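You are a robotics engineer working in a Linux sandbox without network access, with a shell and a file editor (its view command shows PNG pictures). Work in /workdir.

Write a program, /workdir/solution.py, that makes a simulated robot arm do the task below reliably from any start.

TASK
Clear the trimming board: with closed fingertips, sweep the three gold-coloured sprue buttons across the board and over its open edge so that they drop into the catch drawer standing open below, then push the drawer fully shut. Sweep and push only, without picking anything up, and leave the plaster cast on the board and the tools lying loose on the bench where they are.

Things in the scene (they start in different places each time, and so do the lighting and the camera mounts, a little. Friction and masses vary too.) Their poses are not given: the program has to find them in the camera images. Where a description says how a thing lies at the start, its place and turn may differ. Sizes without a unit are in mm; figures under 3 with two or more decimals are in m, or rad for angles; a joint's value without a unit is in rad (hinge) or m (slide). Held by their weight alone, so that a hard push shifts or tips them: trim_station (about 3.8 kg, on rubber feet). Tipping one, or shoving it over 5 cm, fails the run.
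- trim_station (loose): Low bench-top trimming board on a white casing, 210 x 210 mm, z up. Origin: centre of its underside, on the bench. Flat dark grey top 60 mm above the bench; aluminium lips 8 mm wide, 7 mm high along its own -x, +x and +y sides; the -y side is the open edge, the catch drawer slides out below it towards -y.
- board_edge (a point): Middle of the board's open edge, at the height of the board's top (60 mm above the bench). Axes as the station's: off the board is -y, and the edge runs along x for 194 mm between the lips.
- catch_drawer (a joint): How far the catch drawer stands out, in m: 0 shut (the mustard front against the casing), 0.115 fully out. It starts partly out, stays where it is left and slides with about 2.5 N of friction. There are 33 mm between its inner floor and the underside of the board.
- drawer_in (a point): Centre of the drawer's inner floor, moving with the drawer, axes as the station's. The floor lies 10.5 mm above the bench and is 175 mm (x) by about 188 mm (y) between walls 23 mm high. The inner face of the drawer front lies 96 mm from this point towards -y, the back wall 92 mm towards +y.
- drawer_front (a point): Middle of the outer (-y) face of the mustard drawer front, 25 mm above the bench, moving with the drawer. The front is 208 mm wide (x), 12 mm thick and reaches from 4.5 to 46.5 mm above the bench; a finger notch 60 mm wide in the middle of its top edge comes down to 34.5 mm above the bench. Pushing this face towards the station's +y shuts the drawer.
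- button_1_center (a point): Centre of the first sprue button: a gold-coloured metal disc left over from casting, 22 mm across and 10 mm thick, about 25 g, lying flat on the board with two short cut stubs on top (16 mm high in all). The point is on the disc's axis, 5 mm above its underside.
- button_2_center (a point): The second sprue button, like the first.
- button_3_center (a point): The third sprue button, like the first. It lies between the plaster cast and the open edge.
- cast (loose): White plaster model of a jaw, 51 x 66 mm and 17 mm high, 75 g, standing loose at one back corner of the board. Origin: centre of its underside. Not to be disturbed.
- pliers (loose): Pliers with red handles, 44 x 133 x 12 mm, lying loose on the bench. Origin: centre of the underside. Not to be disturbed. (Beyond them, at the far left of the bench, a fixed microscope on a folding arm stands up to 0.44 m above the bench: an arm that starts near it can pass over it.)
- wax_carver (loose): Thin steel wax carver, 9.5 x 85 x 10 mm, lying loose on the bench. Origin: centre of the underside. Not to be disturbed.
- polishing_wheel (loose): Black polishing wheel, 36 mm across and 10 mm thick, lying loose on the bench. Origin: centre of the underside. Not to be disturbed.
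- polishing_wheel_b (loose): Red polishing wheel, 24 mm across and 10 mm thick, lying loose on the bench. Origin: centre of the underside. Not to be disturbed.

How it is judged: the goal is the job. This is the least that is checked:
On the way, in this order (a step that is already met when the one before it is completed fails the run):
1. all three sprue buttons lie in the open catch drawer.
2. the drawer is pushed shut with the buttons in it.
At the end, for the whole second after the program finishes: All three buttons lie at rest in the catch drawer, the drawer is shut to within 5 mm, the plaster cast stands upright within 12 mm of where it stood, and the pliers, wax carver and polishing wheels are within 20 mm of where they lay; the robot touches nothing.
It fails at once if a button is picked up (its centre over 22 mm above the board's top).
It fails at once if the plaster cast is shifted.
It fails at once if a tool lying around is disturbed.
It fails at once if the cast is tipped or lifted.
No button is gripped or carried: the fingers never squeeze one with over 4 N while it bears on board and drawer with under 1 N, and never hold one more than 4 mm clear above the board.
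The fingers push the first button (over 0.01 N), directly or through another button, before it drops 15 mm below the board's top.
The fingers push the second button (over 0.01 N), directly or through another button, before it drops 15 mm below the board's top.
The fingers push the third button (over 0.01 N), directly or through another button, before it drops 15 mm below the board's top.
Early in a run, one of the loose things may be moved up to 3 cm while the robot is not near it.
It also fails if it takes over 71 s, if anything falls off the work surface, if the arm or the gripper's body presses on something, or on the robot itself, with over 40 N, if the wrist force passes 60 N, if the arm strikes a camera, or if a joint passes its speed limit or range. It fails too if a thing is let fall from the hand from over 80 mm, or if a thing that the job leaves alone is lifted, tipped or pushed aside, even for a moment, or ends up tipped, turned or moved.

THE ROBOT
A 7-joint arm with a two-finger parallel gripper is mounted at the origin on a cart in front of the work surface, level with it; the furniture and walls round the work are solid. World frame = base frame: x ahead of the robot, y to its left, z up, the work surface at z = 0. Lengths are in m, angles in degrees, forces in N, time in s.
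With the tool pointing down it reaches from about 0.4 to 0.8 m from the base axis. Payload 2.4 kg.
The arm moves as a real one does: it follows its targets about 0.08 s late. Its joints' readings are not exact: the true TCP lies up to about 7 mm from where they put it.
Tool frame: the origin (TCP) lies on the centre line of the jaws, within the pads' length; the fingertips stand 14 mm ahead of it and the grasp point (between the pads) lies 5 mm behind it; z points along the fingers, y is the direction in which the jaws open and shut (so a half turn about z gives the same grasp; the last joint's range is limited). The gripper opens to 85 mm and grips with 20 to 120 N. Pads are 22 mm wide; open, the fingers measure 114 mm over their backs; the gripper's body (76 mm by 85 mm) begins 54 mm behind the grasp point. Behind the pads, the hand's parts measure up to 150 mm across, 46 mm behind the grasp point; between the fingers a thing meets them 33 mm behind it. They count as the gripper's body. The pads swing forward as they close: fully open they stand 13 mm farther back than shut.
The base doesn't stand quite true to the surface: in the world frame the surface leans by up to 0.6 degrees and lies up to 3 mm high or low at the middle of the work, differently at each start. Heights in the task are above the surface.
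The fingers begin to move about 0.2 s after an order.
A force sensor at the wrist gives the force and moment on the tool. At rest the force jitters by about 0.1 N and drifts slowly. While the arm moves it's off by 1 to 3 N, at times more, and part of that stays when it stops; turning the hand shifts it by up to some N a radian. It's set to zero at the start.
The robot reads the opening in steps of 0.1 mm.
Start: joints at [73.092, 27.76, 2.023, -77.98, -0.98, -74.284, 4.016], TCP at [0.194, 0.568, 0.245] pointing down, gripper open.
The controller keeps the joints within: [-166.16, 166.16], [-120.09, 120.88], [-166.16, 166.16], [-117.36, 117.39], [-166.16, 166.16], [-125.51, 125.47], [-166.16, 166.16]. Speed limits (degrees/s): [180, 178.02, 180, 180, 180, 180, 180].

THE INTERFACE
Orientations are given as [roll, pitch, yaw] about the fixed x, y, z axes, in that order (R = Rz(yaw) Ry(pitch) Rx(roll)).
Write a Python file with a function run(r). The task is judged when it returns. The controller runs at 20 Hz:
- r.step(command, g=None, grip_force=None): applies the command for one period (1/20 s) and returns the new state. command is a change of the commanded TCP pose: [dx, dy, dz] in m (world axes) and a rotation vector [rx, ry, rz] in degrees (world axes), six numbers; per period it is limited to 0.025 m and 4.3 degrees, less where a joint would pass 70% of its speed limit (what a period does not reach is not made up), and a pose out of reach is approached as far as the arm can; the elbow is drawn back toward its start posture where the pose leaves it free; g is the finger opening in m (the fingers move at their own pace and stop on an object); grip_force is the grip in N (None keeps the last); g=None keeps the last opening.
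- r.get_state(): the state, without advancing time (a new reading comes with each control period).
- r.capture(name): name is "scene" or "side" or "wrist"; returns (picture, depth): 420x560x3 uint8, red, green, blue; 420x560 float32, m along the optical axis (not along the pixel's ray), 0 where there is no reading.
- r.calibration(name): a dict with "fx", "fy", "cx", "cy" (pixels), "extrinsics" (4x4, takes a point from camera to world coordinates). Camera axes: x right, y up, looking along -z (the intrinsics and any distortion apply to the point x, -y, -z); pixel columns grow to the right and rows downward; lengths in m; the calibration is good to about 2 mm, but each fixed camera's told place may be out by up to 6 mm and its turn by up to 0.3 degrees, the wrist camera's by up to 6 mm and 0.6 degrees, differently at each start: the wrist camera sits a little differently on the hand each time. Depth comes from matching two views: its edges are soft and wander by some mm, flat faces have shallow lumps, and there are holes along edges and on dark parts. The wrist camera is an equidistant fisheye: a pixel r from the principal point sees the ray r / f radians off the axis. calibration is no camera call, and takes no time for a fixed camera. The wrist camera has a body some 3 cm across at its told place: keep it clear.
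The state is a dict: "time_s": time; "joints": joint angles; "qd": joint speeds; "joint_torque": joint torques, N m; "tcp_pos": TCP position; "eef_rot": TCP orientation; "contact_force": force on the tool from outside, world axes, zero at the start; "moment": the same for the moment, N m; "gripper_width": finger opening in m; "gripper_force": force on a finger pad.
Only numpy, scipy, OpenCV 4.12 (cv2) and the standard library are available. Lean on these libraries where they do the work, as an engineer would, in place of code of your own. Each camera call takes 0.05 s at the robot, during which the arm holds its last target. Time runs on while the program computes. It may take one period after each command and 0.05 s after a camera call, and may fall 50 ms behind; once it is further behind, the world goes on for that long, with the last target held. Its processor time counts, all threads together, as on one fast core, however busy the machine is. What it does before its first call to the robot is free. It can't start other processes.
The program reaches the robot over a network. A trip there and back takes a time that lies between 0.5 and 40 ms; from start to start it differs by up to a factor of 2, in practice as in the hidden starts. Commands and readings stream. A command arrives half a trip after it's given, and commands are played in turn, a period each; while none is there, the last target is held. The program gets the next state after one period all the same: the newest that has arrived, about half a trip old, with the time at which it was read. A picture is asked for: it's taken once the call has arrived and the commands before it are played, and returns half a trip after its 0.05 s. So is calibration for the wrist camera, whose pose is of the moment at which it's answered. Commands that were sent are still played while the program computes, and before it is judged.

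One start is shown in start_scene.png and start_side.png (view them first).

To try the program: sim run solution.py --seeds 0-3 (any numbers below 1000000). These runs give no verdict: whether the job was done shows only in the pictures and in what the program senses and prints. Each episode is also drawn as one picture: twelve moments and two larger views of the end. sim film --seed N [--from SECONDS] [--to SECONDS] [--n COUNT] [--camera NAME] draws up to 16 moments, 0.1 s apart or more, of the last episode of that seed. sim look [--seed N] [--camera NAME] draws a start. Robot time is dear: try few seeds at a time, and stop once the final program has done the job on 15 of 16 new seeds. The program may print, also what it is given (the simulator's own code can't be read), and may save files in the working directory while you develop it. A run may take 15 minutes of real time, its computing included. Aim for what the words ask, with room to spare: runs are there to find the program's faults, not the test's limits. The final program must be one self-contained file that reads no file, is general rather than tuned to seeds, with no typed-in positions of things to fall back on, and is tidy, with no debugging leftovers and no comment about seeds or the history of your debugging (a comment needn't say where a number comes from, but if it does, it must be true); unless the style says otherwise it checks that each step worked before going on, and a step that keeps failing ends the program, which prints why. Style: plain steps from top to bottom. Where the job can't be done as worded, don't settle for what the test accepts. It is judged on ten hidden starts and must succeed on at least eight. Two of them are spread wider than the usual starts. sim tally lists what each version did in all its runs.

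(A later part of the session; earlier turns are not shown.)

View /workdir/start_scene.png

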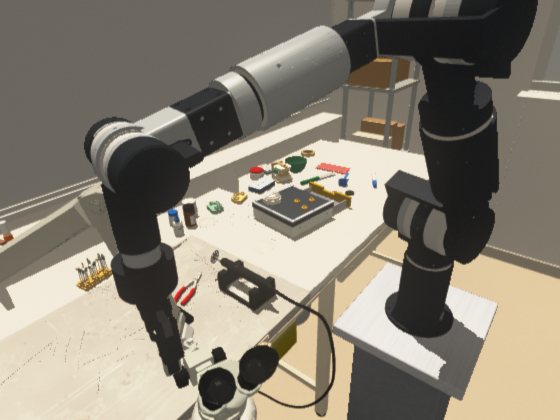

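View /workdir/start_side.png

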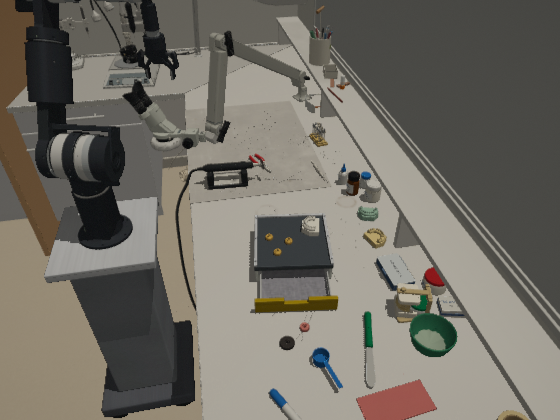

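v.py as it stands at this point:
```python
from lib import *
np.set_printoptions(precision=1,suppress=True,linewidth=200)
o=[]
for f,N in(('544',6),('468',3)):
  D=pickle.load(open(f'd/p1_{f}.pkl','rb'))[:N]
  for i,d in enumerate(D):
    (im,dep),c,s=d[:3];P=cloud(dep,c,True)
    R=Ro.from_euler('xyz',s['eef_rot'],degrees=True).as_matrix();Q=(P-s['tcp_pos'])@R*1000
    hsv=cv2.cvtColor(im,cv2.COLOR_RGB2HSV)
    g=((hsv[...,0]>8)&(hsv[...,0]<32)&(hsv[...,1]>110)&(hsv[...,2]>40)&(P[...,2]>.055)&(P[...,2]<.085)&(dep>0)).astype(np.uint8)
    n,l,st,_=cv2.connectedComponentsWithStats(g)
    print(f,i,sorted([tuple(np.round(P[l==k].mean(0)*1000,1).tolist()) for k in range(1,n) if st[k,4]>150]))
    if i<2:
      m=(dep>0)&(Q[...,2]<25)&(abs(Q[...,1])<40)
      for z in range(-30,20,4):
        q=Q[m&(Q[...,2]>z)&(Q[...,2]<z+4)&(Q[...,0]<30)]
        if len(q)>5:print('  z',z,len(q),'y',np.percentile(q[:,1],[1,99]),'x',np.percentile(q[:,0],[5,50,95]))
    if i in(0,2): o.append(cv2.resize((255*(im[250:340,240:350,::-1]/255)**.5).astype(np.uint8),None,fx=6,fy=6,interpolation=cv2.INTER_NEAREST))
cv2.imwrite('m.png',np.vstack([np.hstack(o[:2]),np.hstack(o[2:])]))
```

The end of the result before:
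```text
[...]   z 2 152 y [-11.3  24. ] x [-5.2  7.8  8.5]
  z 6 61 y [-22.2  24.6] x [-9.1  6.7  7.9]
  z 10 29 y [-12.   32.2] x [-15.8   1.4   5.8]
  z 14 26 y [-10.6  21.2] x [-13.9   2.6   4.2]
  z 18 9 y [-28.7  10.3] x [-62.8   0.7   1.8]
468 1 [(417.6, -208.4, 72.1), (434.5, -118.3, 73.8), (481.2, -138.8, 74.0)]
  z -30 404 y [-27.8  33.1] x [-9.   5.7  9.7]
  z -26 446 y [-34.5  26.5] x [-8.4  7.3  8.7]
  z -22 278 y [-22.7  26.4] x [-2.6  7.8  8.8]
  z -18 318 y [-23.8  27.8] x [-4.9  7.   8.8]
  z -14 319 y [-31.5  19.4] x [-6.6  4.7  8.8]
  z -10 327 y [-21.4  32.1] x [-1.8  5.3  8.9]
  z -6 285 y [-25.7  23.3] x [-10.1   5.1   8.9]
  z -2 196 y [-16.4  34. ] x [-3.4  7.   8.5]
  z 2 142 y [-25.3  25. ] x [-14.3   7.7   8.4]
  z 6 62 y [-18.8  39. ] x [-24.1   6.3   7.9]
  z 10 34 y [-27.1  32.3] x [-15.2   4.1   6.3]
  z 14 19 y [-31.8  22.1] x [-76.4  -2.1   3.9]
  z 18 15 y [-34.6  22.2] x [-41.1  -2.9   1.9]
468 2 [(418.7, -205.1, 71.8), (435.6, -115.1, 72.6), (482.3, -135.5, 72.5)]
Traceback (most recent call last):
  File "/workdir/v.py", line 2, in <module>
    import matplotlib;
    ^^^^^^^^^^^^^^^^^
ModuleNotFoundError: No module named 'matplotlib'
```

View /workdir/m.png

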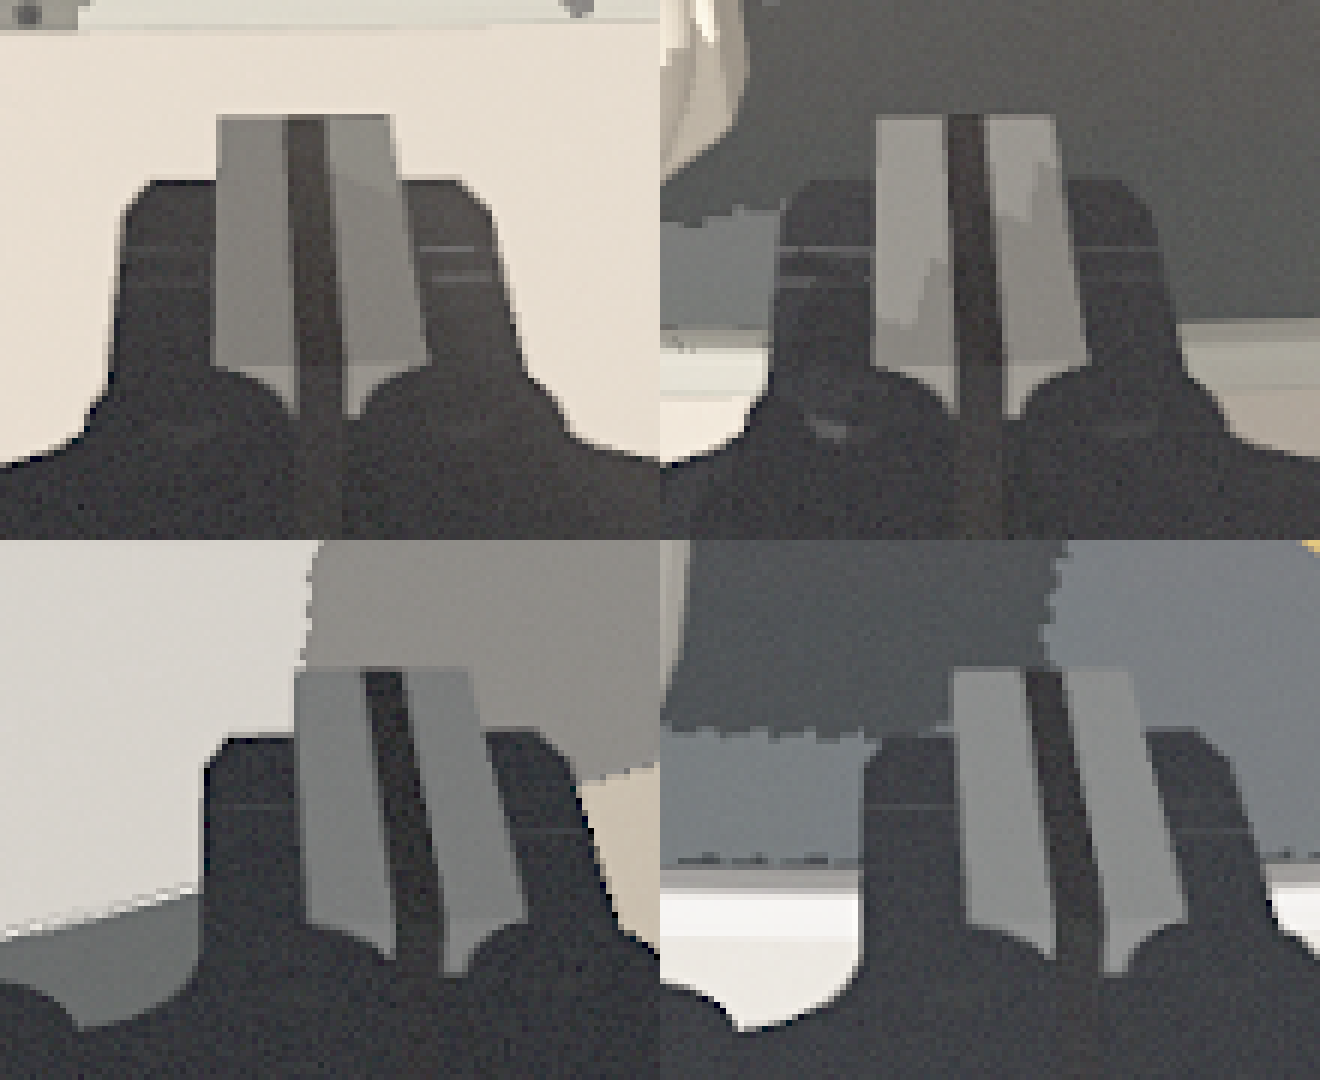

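```bash
cd /workdir; for s in $(seq 10 39); do sim look --seed $s --camera side; done | awk '{print $2}' > l.txt; python3 -c "
import cv2,numpy as np
a=[]
for i,f in enumerate(open('l.txt').read().split()):
    im=cv2.imread(f);h=cv2.cvtColor(im,cv2.COLOR_BGR2HSV)
    m=((h[...,0]>18)&(h[...,0]<32)&(h[...,1]>190)&(h[...,2]>40)).astype(np.uint8);m[:,:200]=0
    n,l,st,c=cv2.connectedComponentsWithStats(m);x,y=c[1+st[1:,4].argmax()].astype(int)
    q=cv2.resize(im[y-105:y+45,x-75:x+65],None,fx=2.2,fy=2.2,interpolation=cv2.INTER_CUBIC);cv2.putText(q,str(10+i),(5,20),0,.7,(0,0,255),2);a.append(q)
cv2.imwrite('m.png',np.vstack([np.hstack(a[i:i+6]) for i in range(0,30,6)]))"
```

View /workdir/m.png

```text
Traceback (most recent call last):
  File "<string>", line 7, in <module>
    n,l,st,c=cv2.connectedComponentsWithStats(m);x,y=c[1+st[1:,4].argmax()].astype(int)
                                                         ~~~~~~~~~~~~~~~^^
ValueError: attempt to get argmax of an empty sequence
```

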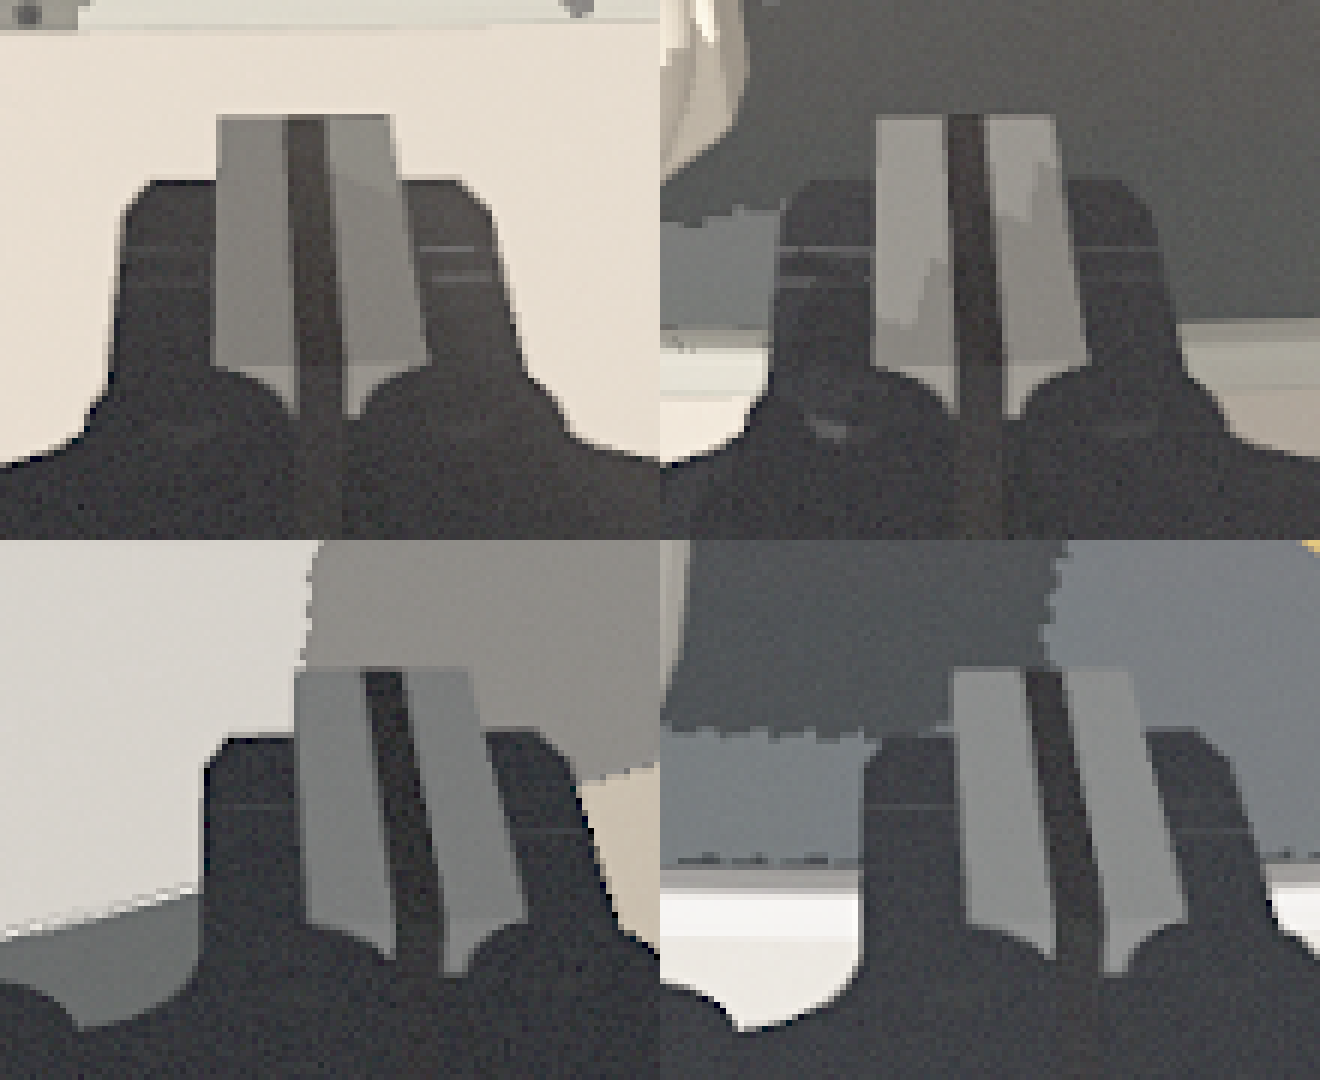

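```bash
cd /workdir; wc -l l.txt; python3 -c "
import cv2,numpy as np
a=[]
for i,f in enumerate(open('l.txt').read().split()):
    im=cv2.imread(f);h=cv2.cvtColor(im,cv2.COLOR_BGR2HSV)
    m=((h[...,0]>10)&(h[...,0]<40)&(h[...,1]>150)&(h[...,2]>15)).astype(np.uint8);m[:,:200]=0;m[:200]=0
    n,l,st,c=cv2.connectedComponentsWithStats(m);k=1+st[1:,4].argmax();x,y=c[k].astype(int);print(10+i,st[k,4],np.median(h[l==k],0),np.median(h[350:400,220:260].reshape(-1,3),0))
    q=cv2.resize(im[y-105:y+45,x-75:x+65],None,fx=2.2,fy=2.2,interpolation=cv2.INTER_CUBIC);cv2.putText(q,str(10+i),(5,20),0,.7,(0,0,255),2);a.append(q)
cv2.imwrite('m.png',np.vstack([np.hstack(a[i:i+6]) for i in range(0,30,6)]))"
```

View /workdir/m.png

```text
30 l.txt
10 92 [ 22. 168. 138.] [ 20.  28. 174.]
11 318 [ 23. 158. 111.] [ 19.  17. 166.]
12 876 [ 24. 239.  67.] [ 23.  11. 184.]
13 871 [ 24. 238.  77.] [ 20.  13. 182.]
14 1043 [ 23. 242.  79.] [ 18.  23. 166.]
15 918 [ 24. 245.  74.] [ 70.   9. 166.]
16 882 [ 24. 243.  67.] [ 30.  15. 167.]
17 1025 [ 23. 242.  83.] [ 18.  38. 168.]
18 966 [ 23. 233.  71.] [ 18.  21. 179.]
19 1017 [ 24. 242.  77.] [ 23.  19. 162.]
20 937 [ 24. 239. 129.] [ 20.  18. 155.]
21 949 [ 24. 240.  84.] [ 23.  13. 180.]
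22 63 [ 22. 165. 143.] [ 48.  16. 170.]
23 974 [ 23. 233.  82.] [ 20.  35. 170.]
24 895 [ 24. 244.  64.] [101.  12. 173.]
25 443 [ 22. 163.  88.] [ 21.  23. 154.]
26 1006 [ 24. 241.  72.] [ 23.  10. 181.]
27 917 [ 24. 240.  86.] [ 23.  14. 169.]
28 949 [ 24. 238.  76.] [ 30.   5. 169.]
29 80 [ 23. 176. 137.] [ 20.  23. 170.]
30 1031 [ 24. 243. 108.] [ 24.   8. 150.]
31 997 [ 24. 239.  78.] [ 21.  22. 188.]
32 70 [ 24. 183. 139.] [ 95.   9. 166.]
33 95 [ 24. 162. 129.] [ 45.   5. 153.]
34 127 [ 22. 176. 132.] [ 25.  21. 158.]
35 942 [ 23. 238.  79.] [ 19.  23. 185.]
36 168 [ 23. 184. 135.] [ 33.  16. 164.]
37 167 [ 23. 175. 143.] [ 18.  15. 174.]
38 1009 [ 23. 239.  65.] [ 34.  11. 191.]
39 76 [ 23. 163. 140.] [ 37.  15. 169.]
```

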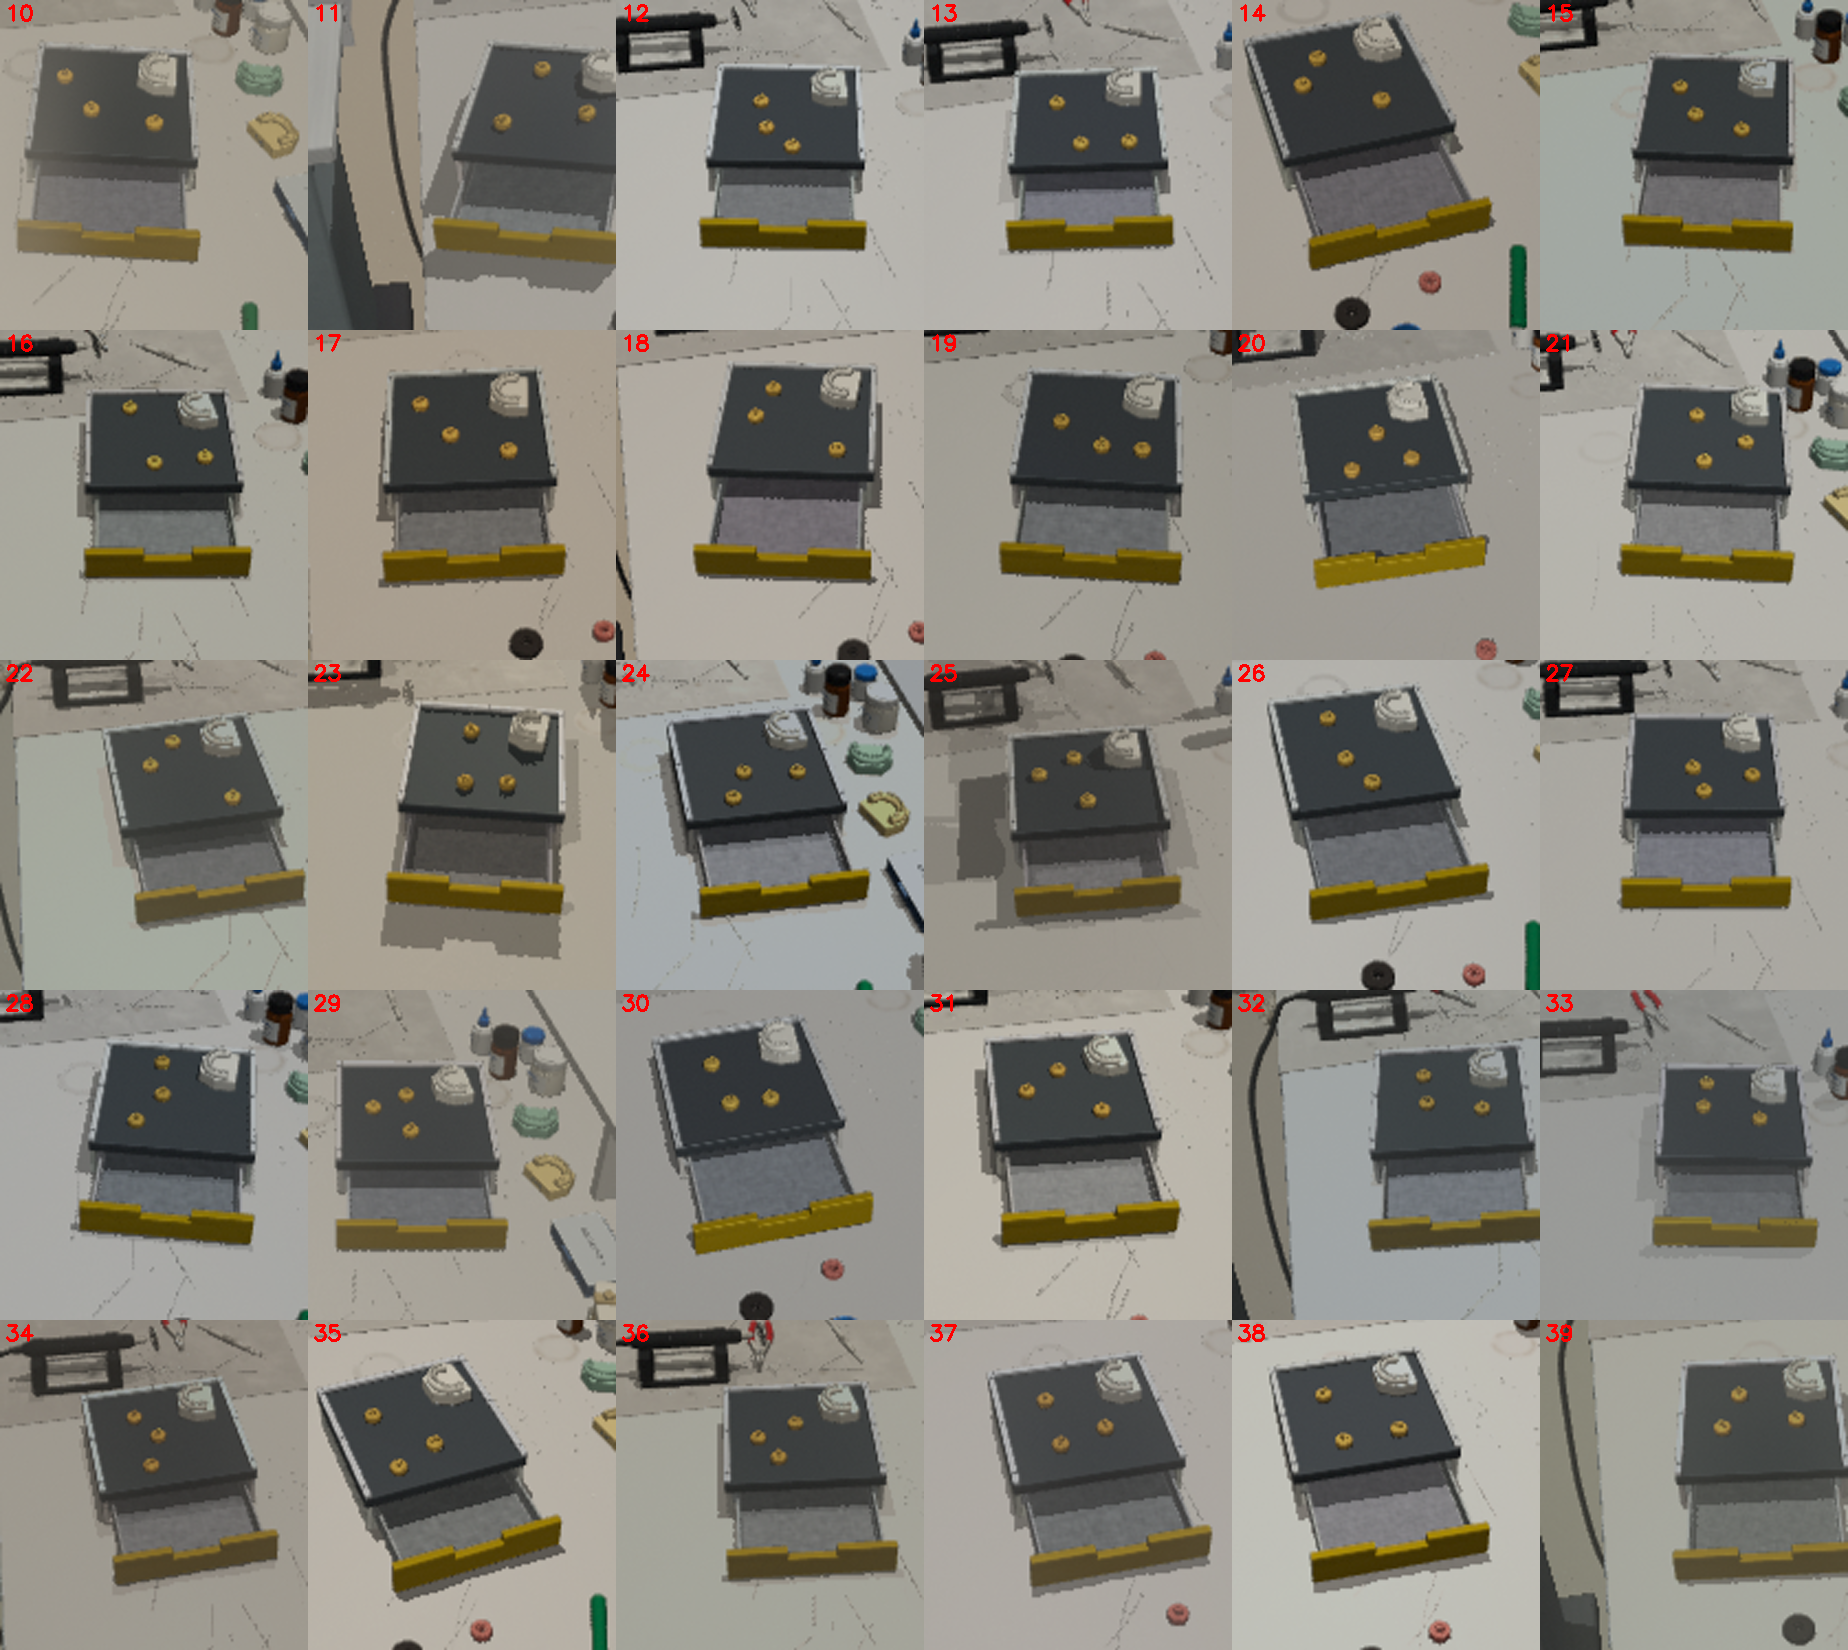

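```bash
cd /workdir; cat > solution.py <<'E'
"""Sweep three sprue buttons off the trimming board into the catch drawer, then shut the drawer.

Lengths are in m, angles in degrees, forces in N. "Board coordinates" have the station's axes and
their origin in the middle of the board's top. All pushing is done with the side of the closed
pads, hand upright; on the board the wrist camera leads, so that it can watch the button.
"""
from collections import namedtuple

import cv2
import numpy as np
from scipy.optimize import least_squares

cv2.setNumThreads(1)

# The station
BOARD_HEIGHT = 0.060
BOARD_HALF = 0.105
LIP_INNER = 0.097
DRAWER_HALF = 0.0875
FRONT_TOP = -0.0135             # top of the drawer front, in board coordinates
FRONT_THICKNESS = 0.012
BUTTON_RADIUS = 0.011
BUTTON_COUNT = 3

# The closed fingers
TIP_AHEAD = 0.014               # fingertips ahead of the TCP
PAD_HALF = 0.011                # from the TCP to the pushing side of the pads
TIP_OUTLINE = np.array([(a * x, b * y) for a in (1, -1) for b in (1, -1)
                        for x, y in ((PAD_HALF, 0), (PAD_HALF, 0.008), (0.008, 0.015), (0, 0.015))])
REACH = PAD_HALF + BUTTON_RADIUS    # from the TCP to the centre of a button that is being pushed

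# Heights: of the TCP above the bench, and of the fingertips above the board
CRUISE_Z = 0.49                 # passes over the microscope
LOOK_Z = 0.23
HOVER = 0.028                   # passes over cast, buttons and lips
SKIM = 0.0035
DRAWER_PUSH = -0.038            # below the notch, above the tools on the bench

# Strokes
START_GAP = 0.004               # between pads and button when the fingers come down
CAST_MARGIN = 0.006
LIP_MARGIN = 0.002
BUTTON_MARGIN = 0.002
EXIT_HALF = 0.068               # buttons leave the board this near its middle: inside the drawer's walls
WRIST_RANGE = 152               # greatest turn of the hand away from the arm's own direction
MAX_STROKES = 7
LAST_STROKE_TIME = 52.0

PERIOD = 0.05
UP = np.array([0.0, 0.0, 1.0])

View = namedtuple("View", "points rays eye valid yellow")
Stroke = namedtuple("Stroke", "button heading length drops")


class Stop(Exception):
    """The job cannot go on; the message says why."""


def direction(angle):
    return np.array([np.cos(np.radians(angle)), np.sin(np.radians(angle)), 0.0])


def axes(yaw):
    """Rows: the x, y and z axes of a frame turned by yaw about the vertical."""
    return np.array([direction(yaw), direction(yaw + 90), UP])


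class Board(namedtuple("Board", "origin yaw")):
    def local(self, points):
        return np.einsum("ij,...j->...i", axes(self.yaw), points - self.origin)

    def world(self, x, y, z=0.0):
        return self.origin + np.array([x, y, z]) @ axes(self.yaw)


# ---------------------------------------------------------------- moving

class Arm:
    """Moves the upright hand in straight lines and keeps track of the commanded pose."""

    def __init__(self, r):
        self.r = r
        self.state = r.get_state()
        self.pos = np.array(self.state["tcp_pos"], float)
        self.yaw = float(self.state["eef_rot"][2])

    def step(self, shift=(0, 0, 0), turn=0.0, opening=None):
        self.state = self.r.step([*shift, 0, 0, turn], opening)
        self.pos = self.pos + shift
        self.yaw += turn

    def wait(self, periods):
        for _ in range(periods):
            self.step()

    def glide(self, target, yaw=None, speed=0.3, max_force=None):
        """Go to target with soft ends. Returns False if it backed off from a force over max_force."""
        shift = target - self.pos
        turn = 0.0 if yaw is None else yaw - self.yaw
        cruise = int(np.ceil(max(np.linalg.norm(shift) / speed, abs(turn) / 80, PERIOD) / PERIOD))
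        ramp = 7 if speed > 0.1 else 3
        shares = np.convolve(np.ones(cruise) / cruise, np.ones(ramp) / ramp)
        rest_force = self.state["contact_force"]
        for share in shares:
            self.step(shift * share, turn * share)
            if max_force and np.linalg.norm(self.state["contact_force"] - rest_force) > max_force:
                self.step(self.state["tcp_pos"] - self.pos - 0.002 * shift / np.linalg.norm(shift))
                return False
        return True

    def go(self, target, yaw=None, speed=0.3):
        """A move through free space, which ends at rest on the target."""
        yaw = self.yaw if yaw is None else yaw
        for _ in range(3):
            self.glide(target, yaw, speed)
            self.wait(4)
            yaw_error = (self.state["eef_rot"][2] - yaw + 180) % 360 - 180
            if np.linalg.norm(self.state["tcp_pos"] - target) < 0.004 and abs(yaw_error) < 1.5:
                return
            self.pos, self.yaw = np.array(self.state["tcp_pos"]), yaw + yaw_error
        raise Stop(f"the arm does not reach {np.round(target, 3)}")

    def at_height(self, z):
        return np.array([*self.pos[:2], z])

    def feel(self, along, distance, force):
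        """Creep along a unit vector until the resistance rises by force; returns that TCP, or None."""
        creep = 0.0004
        resistance = []
        for _ in range(int(distance / creep)):
            self.step(along * creep)
            resistance.append(-self.state["contact_force"] @ along)
            if resistance[-1] - np.median(resistance) > force:
                contact = np.array(self.state["tcp_pos"])
                self.step(-0.003 * along)
                return contact
        return None

    def close_fingers(self):
        self.step(opening=0.0)


# ---------------------------------------------------------------- seeing

class Camera:
    """Turns a camera's pictures into world points, with a mask of what is gold or mustard."""

    def __init__(self, r, name):
        self.r, self.name = r, name
        self.mount_error = np.zeros(3)      # in the camera's axes
        lens = r.calibration(name)
        rows, cols = np.mgrid[:420, :560]
        x, y = (cols - lens["cx"]) / lens["fx"], (rows - lens["cy"]) / lens["fy"]
        if name == "wrist":
            off_axis = np.maximum(np.hypot(x, y), 1e-9)
            x, y = x * np.tan(off_axis) / off_axis, y * np.tan(off_axis) / off_axis
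        self.rays = np.dstack([x, -y, -np.ones_like(x)]).astype(np.float32)
        self.rotation = np.eye(3)

    def look(self):
        picture, depth = self.r.capture(self.name)
        pose = np.asarray(self.r.calibration(self.name)["extrinsics"])
        self.rotation = pose[:3, :3]
        eye = (pose[:3, 3] - self.rotation @ self.mount_error).astype(np.float32)
        rays = cv2.transform(self.rays, self.rotation)
        hsv = cv2.cvtColor(cv2.blur(picture, (2, 2), anchor=(0, 0)) // 2 + cv2.blur(picture, (2, 2)) // 2,
                           cv2.COLOR_RGB2HSV)
        yellow = cv2.inRange(hsv, (9, 85, 30), (35, 255, 255)) > 0
        return View(eye + rays * depth[..., None], rays, eye, depth > 0, yellow)


def largest_patch(mask):
    count, labels, stats, _ = cv2.connectedComponentsWithStats(mask.astype(np.uint8))
    if count < 2:
        return np.zeros(mask.shape, bool)
    return labels == 1 + np.argmax(stats[1:, cv2.CC_STAT_AREA])


def morph(mask, operation, size):
    return cv2.morphologyEx(mask.astype(np.uint8), operation, np.ones((size, size), np.uint8)) > 0


def on_level(view, cols, rows, z):
    """Where the rays of the given pixels meet the level z."""
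    rays = view.rays[rows, cols]
    return view.eye + rays * ((z - view.eye[2]) / rays[:, 2:])


def find_station(view):
    """The board's rough pose and the drawer's opening, from a view of the whole bench."""
    cell = 0.005
    level = view.points[view.valid & (abs(view.points[..., 2] - BOARD_HEIGHT) < 0.022)]
    plan, edges, _ = np.histogram2d(level[:, 0], level[:, 1], np.arange(-1, 1, cell))
    top = largest_patch(morph(morph(plan > 0, cv2.MORPH_CLOSE, 3), cv2.MORPH_OPEN, 9))
    if not top.any():
        return None
    centre, size, angle = cv2.minAreaRect((edges[np.argwhere(top)] + cell / 2).astype(np.float32))
    if max(abs(np.array(size) - 2 * BOARD_HALF)) > 0.05:
        return None

    def front_points(board):
        x, y, z = board.local(view.points[view.valid & view.yellow]).T
        return y[(abs(x) < BOARD_HALF) & (y < -BOARD_HALF) & (y > -0.26) & (z > -0.045) & (z < 0)]

    board = max((Board(np.array([*centre, BOARD_HEIGHT]), (angle + turn) % 360 - 180)
                 for turn in (0, 90, 180, 270)), key=lambda b: len(front_points(b)))
    front = front_points(board)
    if len(front) < 100:
        return None
    return board, -np.median(front) - BOARD_HALF - FRONT_THICKNESS


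def measure_mount_error(view, state):
    """How far from their true place the wrist camera sees the closed pads (world axes)."""
    hand = axes(state["eef_rot"][2])
    x, y, z = hand @ (view.points[view.valid & (view.points[..., 2] > state["tcp_pos"][2] - 0.002)]
                      - state["tcp_pos"]).T
    fingers = (z < 0.014) & (abs(y) < 0.025) & (abs(x - PAD_HALF) < 0.012)
    if fingers.sum() < 200:
        return None
    side = fingers & (x > np.percentile(x[fingers], 90) - 0.002)
    error = np.array([np.median(x[side]) - PAD_HALF, np.mean(np.percentile(y[side], [20, 80])), 0])
    return error @ hand if np.linalg.norm(error) < 0.01 else None


def fit_board(view, guess):
    """The board's pose, from a square fitted to the outline of its top."""
    near = view.valid & (abs(guess.local(view.points)[..., :2]).max(axis=-1) < BOARD_HALF + 0.06)
    z = view.points[..., 2]
    level = near & (abs(z - guess.origin[2]) < 0.018)
    if level.sum() < 5000:
        return None
    top_z = np.median(z[level])
    top = morph(near & (z > top_z - 0.008) & (z < top_z + 0.025), cv2.MORPH_CLOSE, 5)
    top = largest_patch(morph(top, cv2.MORPH_OPEN, 9))
    contours, _ = cv2.findContours(top.astype(np.uint8), cv2.RETR_EXTERNAL, cv2.CHAIN_APPROX_NONE)
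    if not contours:
        return None
    cols, rows = contours[0][::3, 0].T
    outline = on_level(view, cols, rows, top_z + 0.007)
    open_edge = guess.local(outline)[:, 1] < guess.local(outline)[:, 1].min() + 0.015
    outline[open_edge] = on_level(view, cols[open_edge], rows[open_edge], top_z)

    def misfit(p):
        return abs(Board(np.array([p[0], p[1], top_z]), p[2]).local(outline)[:, :2]).max(axis=1) - p[3]

    start = [*cv2.minAreaRect(outline[:, :2].copy())[0], guess.yaw, BOARD_HALF]
    fit = least_squares(misfit, start, loss="cauchy", f_scale=0.002, x_scale=[1, 1, 500, 1])
    if abs(fit.x[3] - BOARD_HALF) > 0.02 or np.median(abs(fit.fun)) > 0.003:
        return None
    return Board(np.array([*fit.x[:2], top_z]), fit.x[2])


def find_buttons(view, board, low, high):
    """World centres of the buttons in the box between two corners in board coordinates."""
    gold = view.yellow & view.valid
    spots = board.local(view.points[gold])
    gold[gold] = np.all((spots > low) & (spots < high), axis=1)
    blobs = morph(morph(gold, cv2.MORPH_CLOSE, 5), cv2.MORPH_OPEN, 3)
    count, labels = cv2.connectedComponents(blobs.astype(np.uint8))
    rows, cols = np.nonzero(gold)
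    buttons = []
    for label in range(1, count):
        own = labels[rows, cols] == label
        if own.sum() < 40:
            continue
        z = np.median(view.points[rows[own], cols[own], 2])
        face = on_level(view, cols[own], rows[own], z - 0.002)[:, :2].copy()
        discs = cv2.contourArea(cv2.convexHull(face)) / (np.pi * BUTTON_RADIUS ** 2)
        if discs < 0.3:
            continue
        touching = int(np.clip(discs + 0.25, 1, BUTTON_COUNT))
        _, part, _ = cv2.kmeans(face, touching, None, (cv2.TERM_CRITERIA_MAX_ITER, 10, 0), 2,
                                cv2.KMEANS_PP_CENTERS)
        for k in range(touching):
            m = cv2.moments(cv2.convexHull(face[part[:, 0] == k] * 1000))
            buttons.append(np.array([m["m10"] / m["m00"] / 1000, m["m01"] / m["m00"] / 1000, z]))
    return buttons


def buttons_on_board(view, board):
    return find_buttons(view, board, (-BOARD_HALF, -BOARD_HALF - 0.01, -0.006),
                        (BOARD_HALF, BOARD_HALF, 0.025))


def find_cast(view, board):
    """The cast's outline in board coordinates."""
    x, y, z = np.moveaxis(board.local(view.points), -1, 0)
    raised = view.valid & (np.maximum(abs(x), abs(y)) < LIP_INNER - 0.004) & (z > 0.0045) & (z < 0.03)
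    raised &= ~morph(view.yellow & (z < 0.02), cv2.MORPH_DILATE, 3)
    cast = largest_patch(morph(morph(raised, cv2.MORPH_CLOSE, 3), cv2.MORPH_OPEN, 9)) & raised
    if cast.sum() < 1000:
        return None
    return cv2.convexHull(np.column_stack([x[cast], y[cast]]).astype(np.float32))[:, 0]


def find_drawer_opening(view, board):
    """How far the drawer stands out, from the top face of its front."""
    x, y, z = board.local(view.points[view.valid & view.yellow]).T
    top = (abs(x) < BOARD_HALF) & (y < -BOARD_HALF + 0.003) & (y > -0.26) & (abs(z - FRONT_TOP) < 0.006)
    if top.sum() < 200:
        return None
    return -np.median(y[top]) - BOARD_HALF - FRONT_THICKNESS / 2


def insist(what, attempt):
    """The first result of a few attempts that is not None."""
    for _ in range(3):
        result = attempt()
        if result is not None:
            return result
    raise Stop(f"cannot make out {what}")


# ---------------------------------------------------------------- planning, in board coordinates

class Layout:
    """What lies on the board, and the room that it leaves for strokes."""

    GRID = 160      # the map of distances to the cast reaches this many mm from the middle

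    def __init__(self, board, buttons, cast):
        self.board = board
        self.buttons = [board.local(b)[:2] for b in buttons]
        free = np.ones((2 * self.GRID + 1,) * 2, np.uint8)
        cv2.fillConvexPoly(free, self.cells(cast), 0)
        self.cast_map = cv2.distanceTransform(free, cv2.DIST_L2, cv2.DIST_MASK_PRECISE) / 1000

    def cells(self, points):
        return np.clip(np.rint(points * 1000) + self.GRID, 0, 2 * self.GRID).astype(np.int32)

    def room(self, points, others):
        """For each point, its distance to cast, lips and other buttons, less their margins."""
        cols, rows = self.cells(points).T
        room = np.minimum(self.cast_map[rows, cols] - CAST_MARGIN,
                          LIP_INNER - LIP_MARGIN - np.maximum(abs(points[:, 0]), points[:, 1]))
        for other in others:
            room = np.minimum(room, np.hypot(*(points - other).T) - BUTTON_RADIUS - BUTTON_MARGIN)
        return room

    def free_spot(self):
        """A bare place near the middle of the board."""
        spots = np.mgrid[-0.07:0.071:0.005, -0.07:0.071:0.005].reshape(2, -1).T
        score = np.minimum(self.room(spots, self.buttons), 0.03) - 0.05 * np.hypot(*spots.T)
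        return spots[np.argmax(score)]

    def stroke_room(self, stroke, others):
        """The least room that fingers and button have during a stroke; negative if it can't be done."""
        x, y, _ = self.board.world(*stroke.button)
        if abs(np.degrees(np.arctan2(y, x)) - self.board.yaw - stroke.heading) > WRIST_RANGE:
            return -1.0
        frame = axes(stroke.heading)[:2, :2]
        path = stroke.button + np.outer(np.arange(-START_GAP, stroke.length + 0.004, 0.004), frame[0])
        fingers = (path - REACH * frame[0])[:, None] + TIP_OUTLINE @ frame
        return min(self.room(fingers.reshape(-1, 2), others).min(),
                   self.room(path[3:], others).min() - BUTTON_RADIUS)

    def best_drop(self, button, others, used_exits):
        """The best straight stroke over the edge, as (score, stroke); None if there is none."""
        options = []
        for slant in range(-40, 41, 5):
            length = (button[1] + BOARD_HALF) / np.cos(np.radians(slant))
            exit_x = button[0] + length * np.sin(np.radians(slant))
            if abs(exit_x) > max(EXIT_HALF, min(abs(button[0]) - 0.3 * length, DRAWER_HALF - 0.01)):
                continue
            stroke = Stroke(button, slant - 90, length + BUTTON_RADIUS + 0.002, True)
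            room = self.stroke_room(stroke, others)
            if room >= 0:
                apart = min([0.035] + [abs(exit_x - x) for x in used_exits])
                score = min(room, 0.008) + 0.1 * (apart - 0.035) - 0.2 * max(abs(exit_x) - 0.055, 0)
                options.append((score - 4e-5 * abs(slant) - 0.005 * length, stroke))
        return max(options, key=lambda o: o[0], default=None)

    def best_shift(self, button, others, used_exits):
        """The best short stroke to a place from which the button can be dropped, as (score, stroke)."""
        options = []
        for heading in range(-180, 1, 5):
            for length in (0.02, 0.035, 0.05, 0.07):
                stroke = Stroke(button, heading, length, False)
                room = self.stroke_room(stroke, others)
                if room < 0:
                    break
                drop = self.best_drop(button + length * direction(heading)[:2], others, used_exits)
                if drop:
                    options.append((min(room, 0.005) + min(drop[0], 0.005) - 0.02 * length, stroke))
        return max(options, key=lambda o: o[0], default=None)

    def next_stroke(self, used_exits):
        for best in (self.best_drop, self.best_shift):
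            options = [best(button, self.buttons[:i] + self.buttons[i + 1:], used_exits)
                       for i, button in enumerate(self.buttons)]
            if any(options):
                return max(filter(None, options), key=lambda o: o[0])[1]
        raise Stop("there is no room for the fingers behind the remaining buttons")


# ---------------------------------------------------------------- the steps

def look_pose(board, y=0.035, z=LOOK_Z):
    """TCP place and yaw from which the wrist camera looks down on the station."""
    return np.array([*board.world(0, y)[:2], z]), board.yaw - 90


def survey(arm, wrist, board):
    """Look down on the whole board, following it if it isn't where it was; returns its layout and the view."""
    for _ in range(4):
        arm.go(*look_pose(board))
        view = wrist.look()
        found = fit_board(view, board)
        if found is None:
            continue
        centred = np.linalg.norm((found.origin - board.origin)[:2]) < 0.015
        board = found
        cast = find_cast(view, board)
        if centred and cast is not None:
            return Layout(board, buttons_on_board(view, board), cast), view
    raise Stop("cannot make out the board and the cast from above")


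def touch_board(arm, layout):
    """The TCP height at which the fingertips touch the board."""
    spot = layout.board.world(*layout.free_spot(), TIP_AHEAD)
    arm.glide(spot + HOVER * UP)
    arm.go(spot + 0.010 * UP, speed=0.06)
    contact = arm.feel(-UP, 0.022, force=2.0)
    arm.glide(spot + HOVER * UP)
    if contact is None:
        raise Stop("the fingertips do not find the board")
    return contact[2]


def sweep(arm, wrist, board, stroke, touch_z):
    """Come down behind a button and push it in stages, lining up on it before each.

    Returns what went wrong, or None.
    """
    yaw = board.yaw + stroke.heading
    ahead, left, _ = axes(yaw)

    def behind(button, gap, height):
        return np.array([*(button - (REACH + gap) * ahead)[:2], touch_z + height])

    def sight(expected):
        seen = buttons_on_board(wrist.look(), board)
        return next((b for b in seen if np.linalg.norm((b - expected)[:2]) < 0.010), None)

    planned = board.world(*stroke.button)
    arm.go(behind(planned, START_GAP, HOVER), yaw)
    start = sight(planned)
    if start is None:
        return "the button is not where it was"
    arm.glide(behind(start, START_GAP, 0.019), speed=0.08)
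    if not arm.glide(behind(start, START_GAP, SKIM), speed=0.03, max_force=6):
        return "the fingers came down on something"

    stages = int(np.ceil(stroke.length / 0.05))
    aside = 0.0
    for stage in range(1, stages + 1):
        goal = start + ahead * stroke.length * stage / stages + left * aside
        if not arm.glide(behind(goal, 0, SKIM), speed=0.07, max_force=8):
            return "the push was blocked"
        arm.wait(3)
        if stage == stages:
            return None
        button = sight(goal)
        if button is None or abs((button - start) @ left) > 0.008:
            return "the button slipped off the pads"
        if abs((button - goal) @ left) > 0.0025:
            aside = (button - start) @ left
            arm.glide(behind(goal, 0.002, SKIM), speed=0.05)
            arm.glide(behind(goal + left * ((button - goal) @ left), 0.002, SKIM), speed=0.05)


def check_drawer(arm, wrist, board):
    """Look for the buttons in and around the drawer; returns how far it stands out."""
    arm.go(*look_pose(board, y=-0.12))
    opening = insist("the drawer front", lambda: find_drawer_opening(wrist.look(), board))
    view = wrist.look()
    inner_face = -BOARD_HALF - opening
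    inside = find_buttons(view, board, (-DRAWER_HALF, inner_face + 0.003, -0.055), (DRAWER_HALF, 0, -0.015))
    if len(inside) < BUTTON_COUNT:
        for side in (-1, 1):
            middle = np.array([side * 0.135, -0.17, -0.053])
            if find_buttons(view, board, middle - (0.028, 0.09, 0.012), middle + (0.028, 0.09, 0.012)):
                raise Stop("a button has fallen beside the drawer")
        print(f"{len(inside)} buttons show in the drawer and none beside it: the rest must be out of sight in it")
    return opening


def push_drawer(arm, board, opening, touch_z):
    """Push the middle of the drawer front until it meets the casing, then draw back and rise."""
    inward = direction(board.yaw + 90)

    def at_front(out, height=DRAWER_PUSH):
        return np.array([*board.world(0, -BOARD_HALF - FRONT_THICKNESS - PAD_HALF - out)[:2], touch_z + height])

    arm.go(at_front(opening + 0.012, HOVER), board.yaw - 90)
    if not arm.glide(at_front(opening + 0.012), speed=0.06, max_force=6):
        print("the fingers came down on something before the drawer")
    elif not (arm.glide(at_front(opening - 0.002), speed=0.03, max_force=12)
              and arm.glide(at_front(min(0.008, opening - 0.002)), speed=0.05, max_force=12)):
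        print("the drawer stuck on its way in")
    elif arm.feel(inward, 0.018, force=4.0) is None:
        print("the drawer's stop was not felt")
    arm.glide(arm.pos - 0.012 * inward, speed=0.06)
    arm.glide(arm.at_height(touch_z + HOVER))


def clear_board(r):
    arm, side, wrist = Arm(r), Camera(r, "side"), Camera(r, "wrist")

    # 1. Rise above the microscope, close the fingers and find the station.
    arm.go(arm.at_height(CRUISE_Z))
    arm.close_fingers()
    board, opening = insist("the station", lambda: find_station(side.look()))
    if opening < 0.04:
        raise Stop("the drawer is not open far enough to catch the buttons")

    # 2. Cross to the station, and correct the wrist camera's place by its view of the pads.
    arm.go(*look_pose(board, z=CRUISE_Z), speed=0.35)
    if arm.state["gripper_width"] > 0.003:
        raise Stop("the fingers do not close")
    error = insist("the fingertips", lambda: measure_mount_error(wrist.look(), arm.state))
    wrist.mount_error = wrist.rotation.T @ error

    # 3. Survey the board and feel how high it is.
    layout, _ = survey(arm, wrist, board)
    touch_z = touch_board(arm, layout)
    layout, _ = survey(arm, wrist, layout.board)
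    if len(layout.buttons) != BUTTON_COUNT:
        raise Stop(f"{len(layout.buttons)} buttons are seen on the board, not {BUTTON_COUNT}")

    # 4. Sweep the buttons over the edge, looking again after each stroke.
    used_exits, strokes = [], 0
    while layout.buttons:
        if strokes == MAX_STROKES or arm.state["time_s"] > LAST_STROKE_TIME:
            raise Stop(f"{len(layout.buttons)} buttons are still on the board after {strokes} strokes")
        strokes += 1
        stroke = layout.next_stroke(used_exits)
        trouble = sweep(arm, wrist, layout.board, stroke, touch_z)
        if trouble:
            print(f"stroke {strokes}: {trouble}")
        elif stroke.drops:
            used_exits.append(stroke.button[0] + stroke.length * direction(stroke.heading)[0])
        arm.glide(arm.pos - 0.003 * direction(arm.yaw), speed=0.06)
        arm.glide(arm.at_height(touch_z + HOVER))
        layout, _ = survey(arm, wrist, layout.board)

    # 5. Check the drawer, push it shut and see that it is shut.
    for _ in range(2):
        opening = check_drawer(arm, wrist, layout.board)
        push_drawer(arm, layout.board, opening, touch_z)
        layout, view = survey(arm, wrist, layout.board)
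        opening = find_drawer_opening(view, layout.board)
        if opening is not None and opening < 0.003:
            print(f"done: the board is clear and the drawer is shut (gap seen: {opening * 1000:.1f} mm)")
            return
    raise Stop("the drawer does not shut")


def run(r):
    try:
        clear_board(r)
    except Stop as reason:
        print(f"stopped: {reason}")
E
python3 - <<'E'
import re
s=open('/workdir/solution.py').read()
s=s.replace('''cv2.cvtColor(cv2.blur(picture, (2, 2), anchor=(0, 0)) // 2 + cv2.blur(picture, (2, 2)) // 2,
                           cv2.COLOR_RGB2HSV)''','cv2.cvtColor(cv2.GaussianBlur(picture, (3, 3), 0.6), cv2.COLOR_RGB2HSV)')
open('/workdir/solution.py','w').write(s)
E
cat > t.py <<'E'
import pickle,time,numpy as np, solution as S
np.set_printoptions(precision=1,suppress=True,linewidth=200)
class R:
    def __init__(s,c,k):s.c=c;s.k=k
    def capture(s,n):return s.c
    def calibration(s,n):return s.k
for f in ['73092','73093']:
    D=pickle.load(open(f'd/p0_{f}.pkl','rb'));t=time.time();b,o=S.find_station(S.Camera(R(*D['side']),'side').look());print(b.origin*1000,b.yaw,o,time.time()-t)
for f,N,g in(('544',4,S.Board(np.array([.544,-.0846,.06]),9.8)),('468',3,S.Board(np.array([.469,-.165,.06]),-16))):
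  for d in pickle.load(open(f'd/p1_{f}.pkl','rb'))[:N]:
    c=S.Camera(R(d[0],d[1]),'wrist');e=S.measure_mount_error(c.look(),d[2]);c.mount_error=c.rotation.T@e
    t=time.time();v=c.look();b=S.fit_board(v,g);bt=S.buttons_on_board(v,b);ca=S.find_cast(v,b);t=time.time()-t
    print(S.axes(d[2]['eef_rot'][2])@e*1000,b.origin*1000,round(b.yaw,2),'btn',np.array(sorted(map(list,bt)))[:,:2].ravel()*1000,'loc',b.local(np.array(sorted(map(list,bt)))).ravel()*1000,'cast',ca.min(0)*1000,ca.max(0)*1000,S.find_drawer_opening(v,b),round(t,3))
    np.save('d/cast.npy',ca)
E
python3 t.py
```

```text
[ 467.3 -165.1   60. ] -15.642242431640625 0.11286669056809662 0.018487215042114258
[544.8 -86.2  60. ] 7.5946807861328125 0.09621760181723513 0.012450695037841797
[-2.7  3.1  0. ] [541.  -82.3  58.3] 10.65 btn [ 515.2  -61.   545.9 -110.9  594.3 -146.5] loc [-21.5  25.7   9.5  -0.5 -28.9   8.8  40.4 -72.9   7.8] cast [29.1 11.5] [83.6 80.3] 0.09325489842582045 0.038
[-2.8  3.2  0. ] [542.  -83.3  58.8] 10.55 btn [ 516.3  -62.1  546.8 -111.9  595.  -147.2] loc [-21.4  25.6  10.1  -0.5 -29.    9.   40.5 -72.5   8.2] cast [27.7 11.9] [84.3 81.3] 0.09283294441790967 0.031
[-2.7  3.3  0. ] [541.3 -84.4  57.9] 10.52 btn [ 515.1  -62.9  545.9 -112.7  594.  -148.4] loc [-21.8  25.9   9.5  -0.6 -28.7   9.1  40.2 -72.5   8.4] cast [28.3 12.1] [84.8 85. ] None 0.03
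[-2.8  3.   0. ] [539.8 -84.1  59.1] 10.6 btn [ 514.1  -62.4  544.8 -112.   592.9 -147.6] loc [-21.3  26.    9.7  -0.2 -28.4   8.9  40.5 -72.2   7.8] cast [29.7 10.6] [85.9 78.6] None 0.03
[-2.6 -2.9  0. ] [ 474.2 -165.8   64.6] -16.11 btn [ 419.4 -205.8  436.5 -114.7  483.7 -135.4] loc [-41.5 -53.7   8.4 -50.3  38.6  10.5   0.8  31.8   9.9] cast [28.2 11.7] [84.9 79.8] 0.1054670229490333 0.028
[-2.7 -2.6  0. ] [ 473.4 -166.5   64.1] -16.19 btn [ 420.2 -206.8  437.1 -116.   484.4 -136.7] loc [-39.8 -53.6   8.5 -48.9  38.3  10.2   2.3  31.7  10.1] cast [29.4 10.7] [86.8 80.5] 0.105381464126526 0.031
[-2.6 -2.7  0. ] [ 474.8 -168.9   63.3] -16.12 btn [ 420.  -208.2  437.1 -117.4  484.3 -138. ] loc [-41.8 -53.    8.8 -50.5  39.    9.7   0.5  32.3   9.8] cast [28.1 11.2] [86.1 84.4] None 0.032
```

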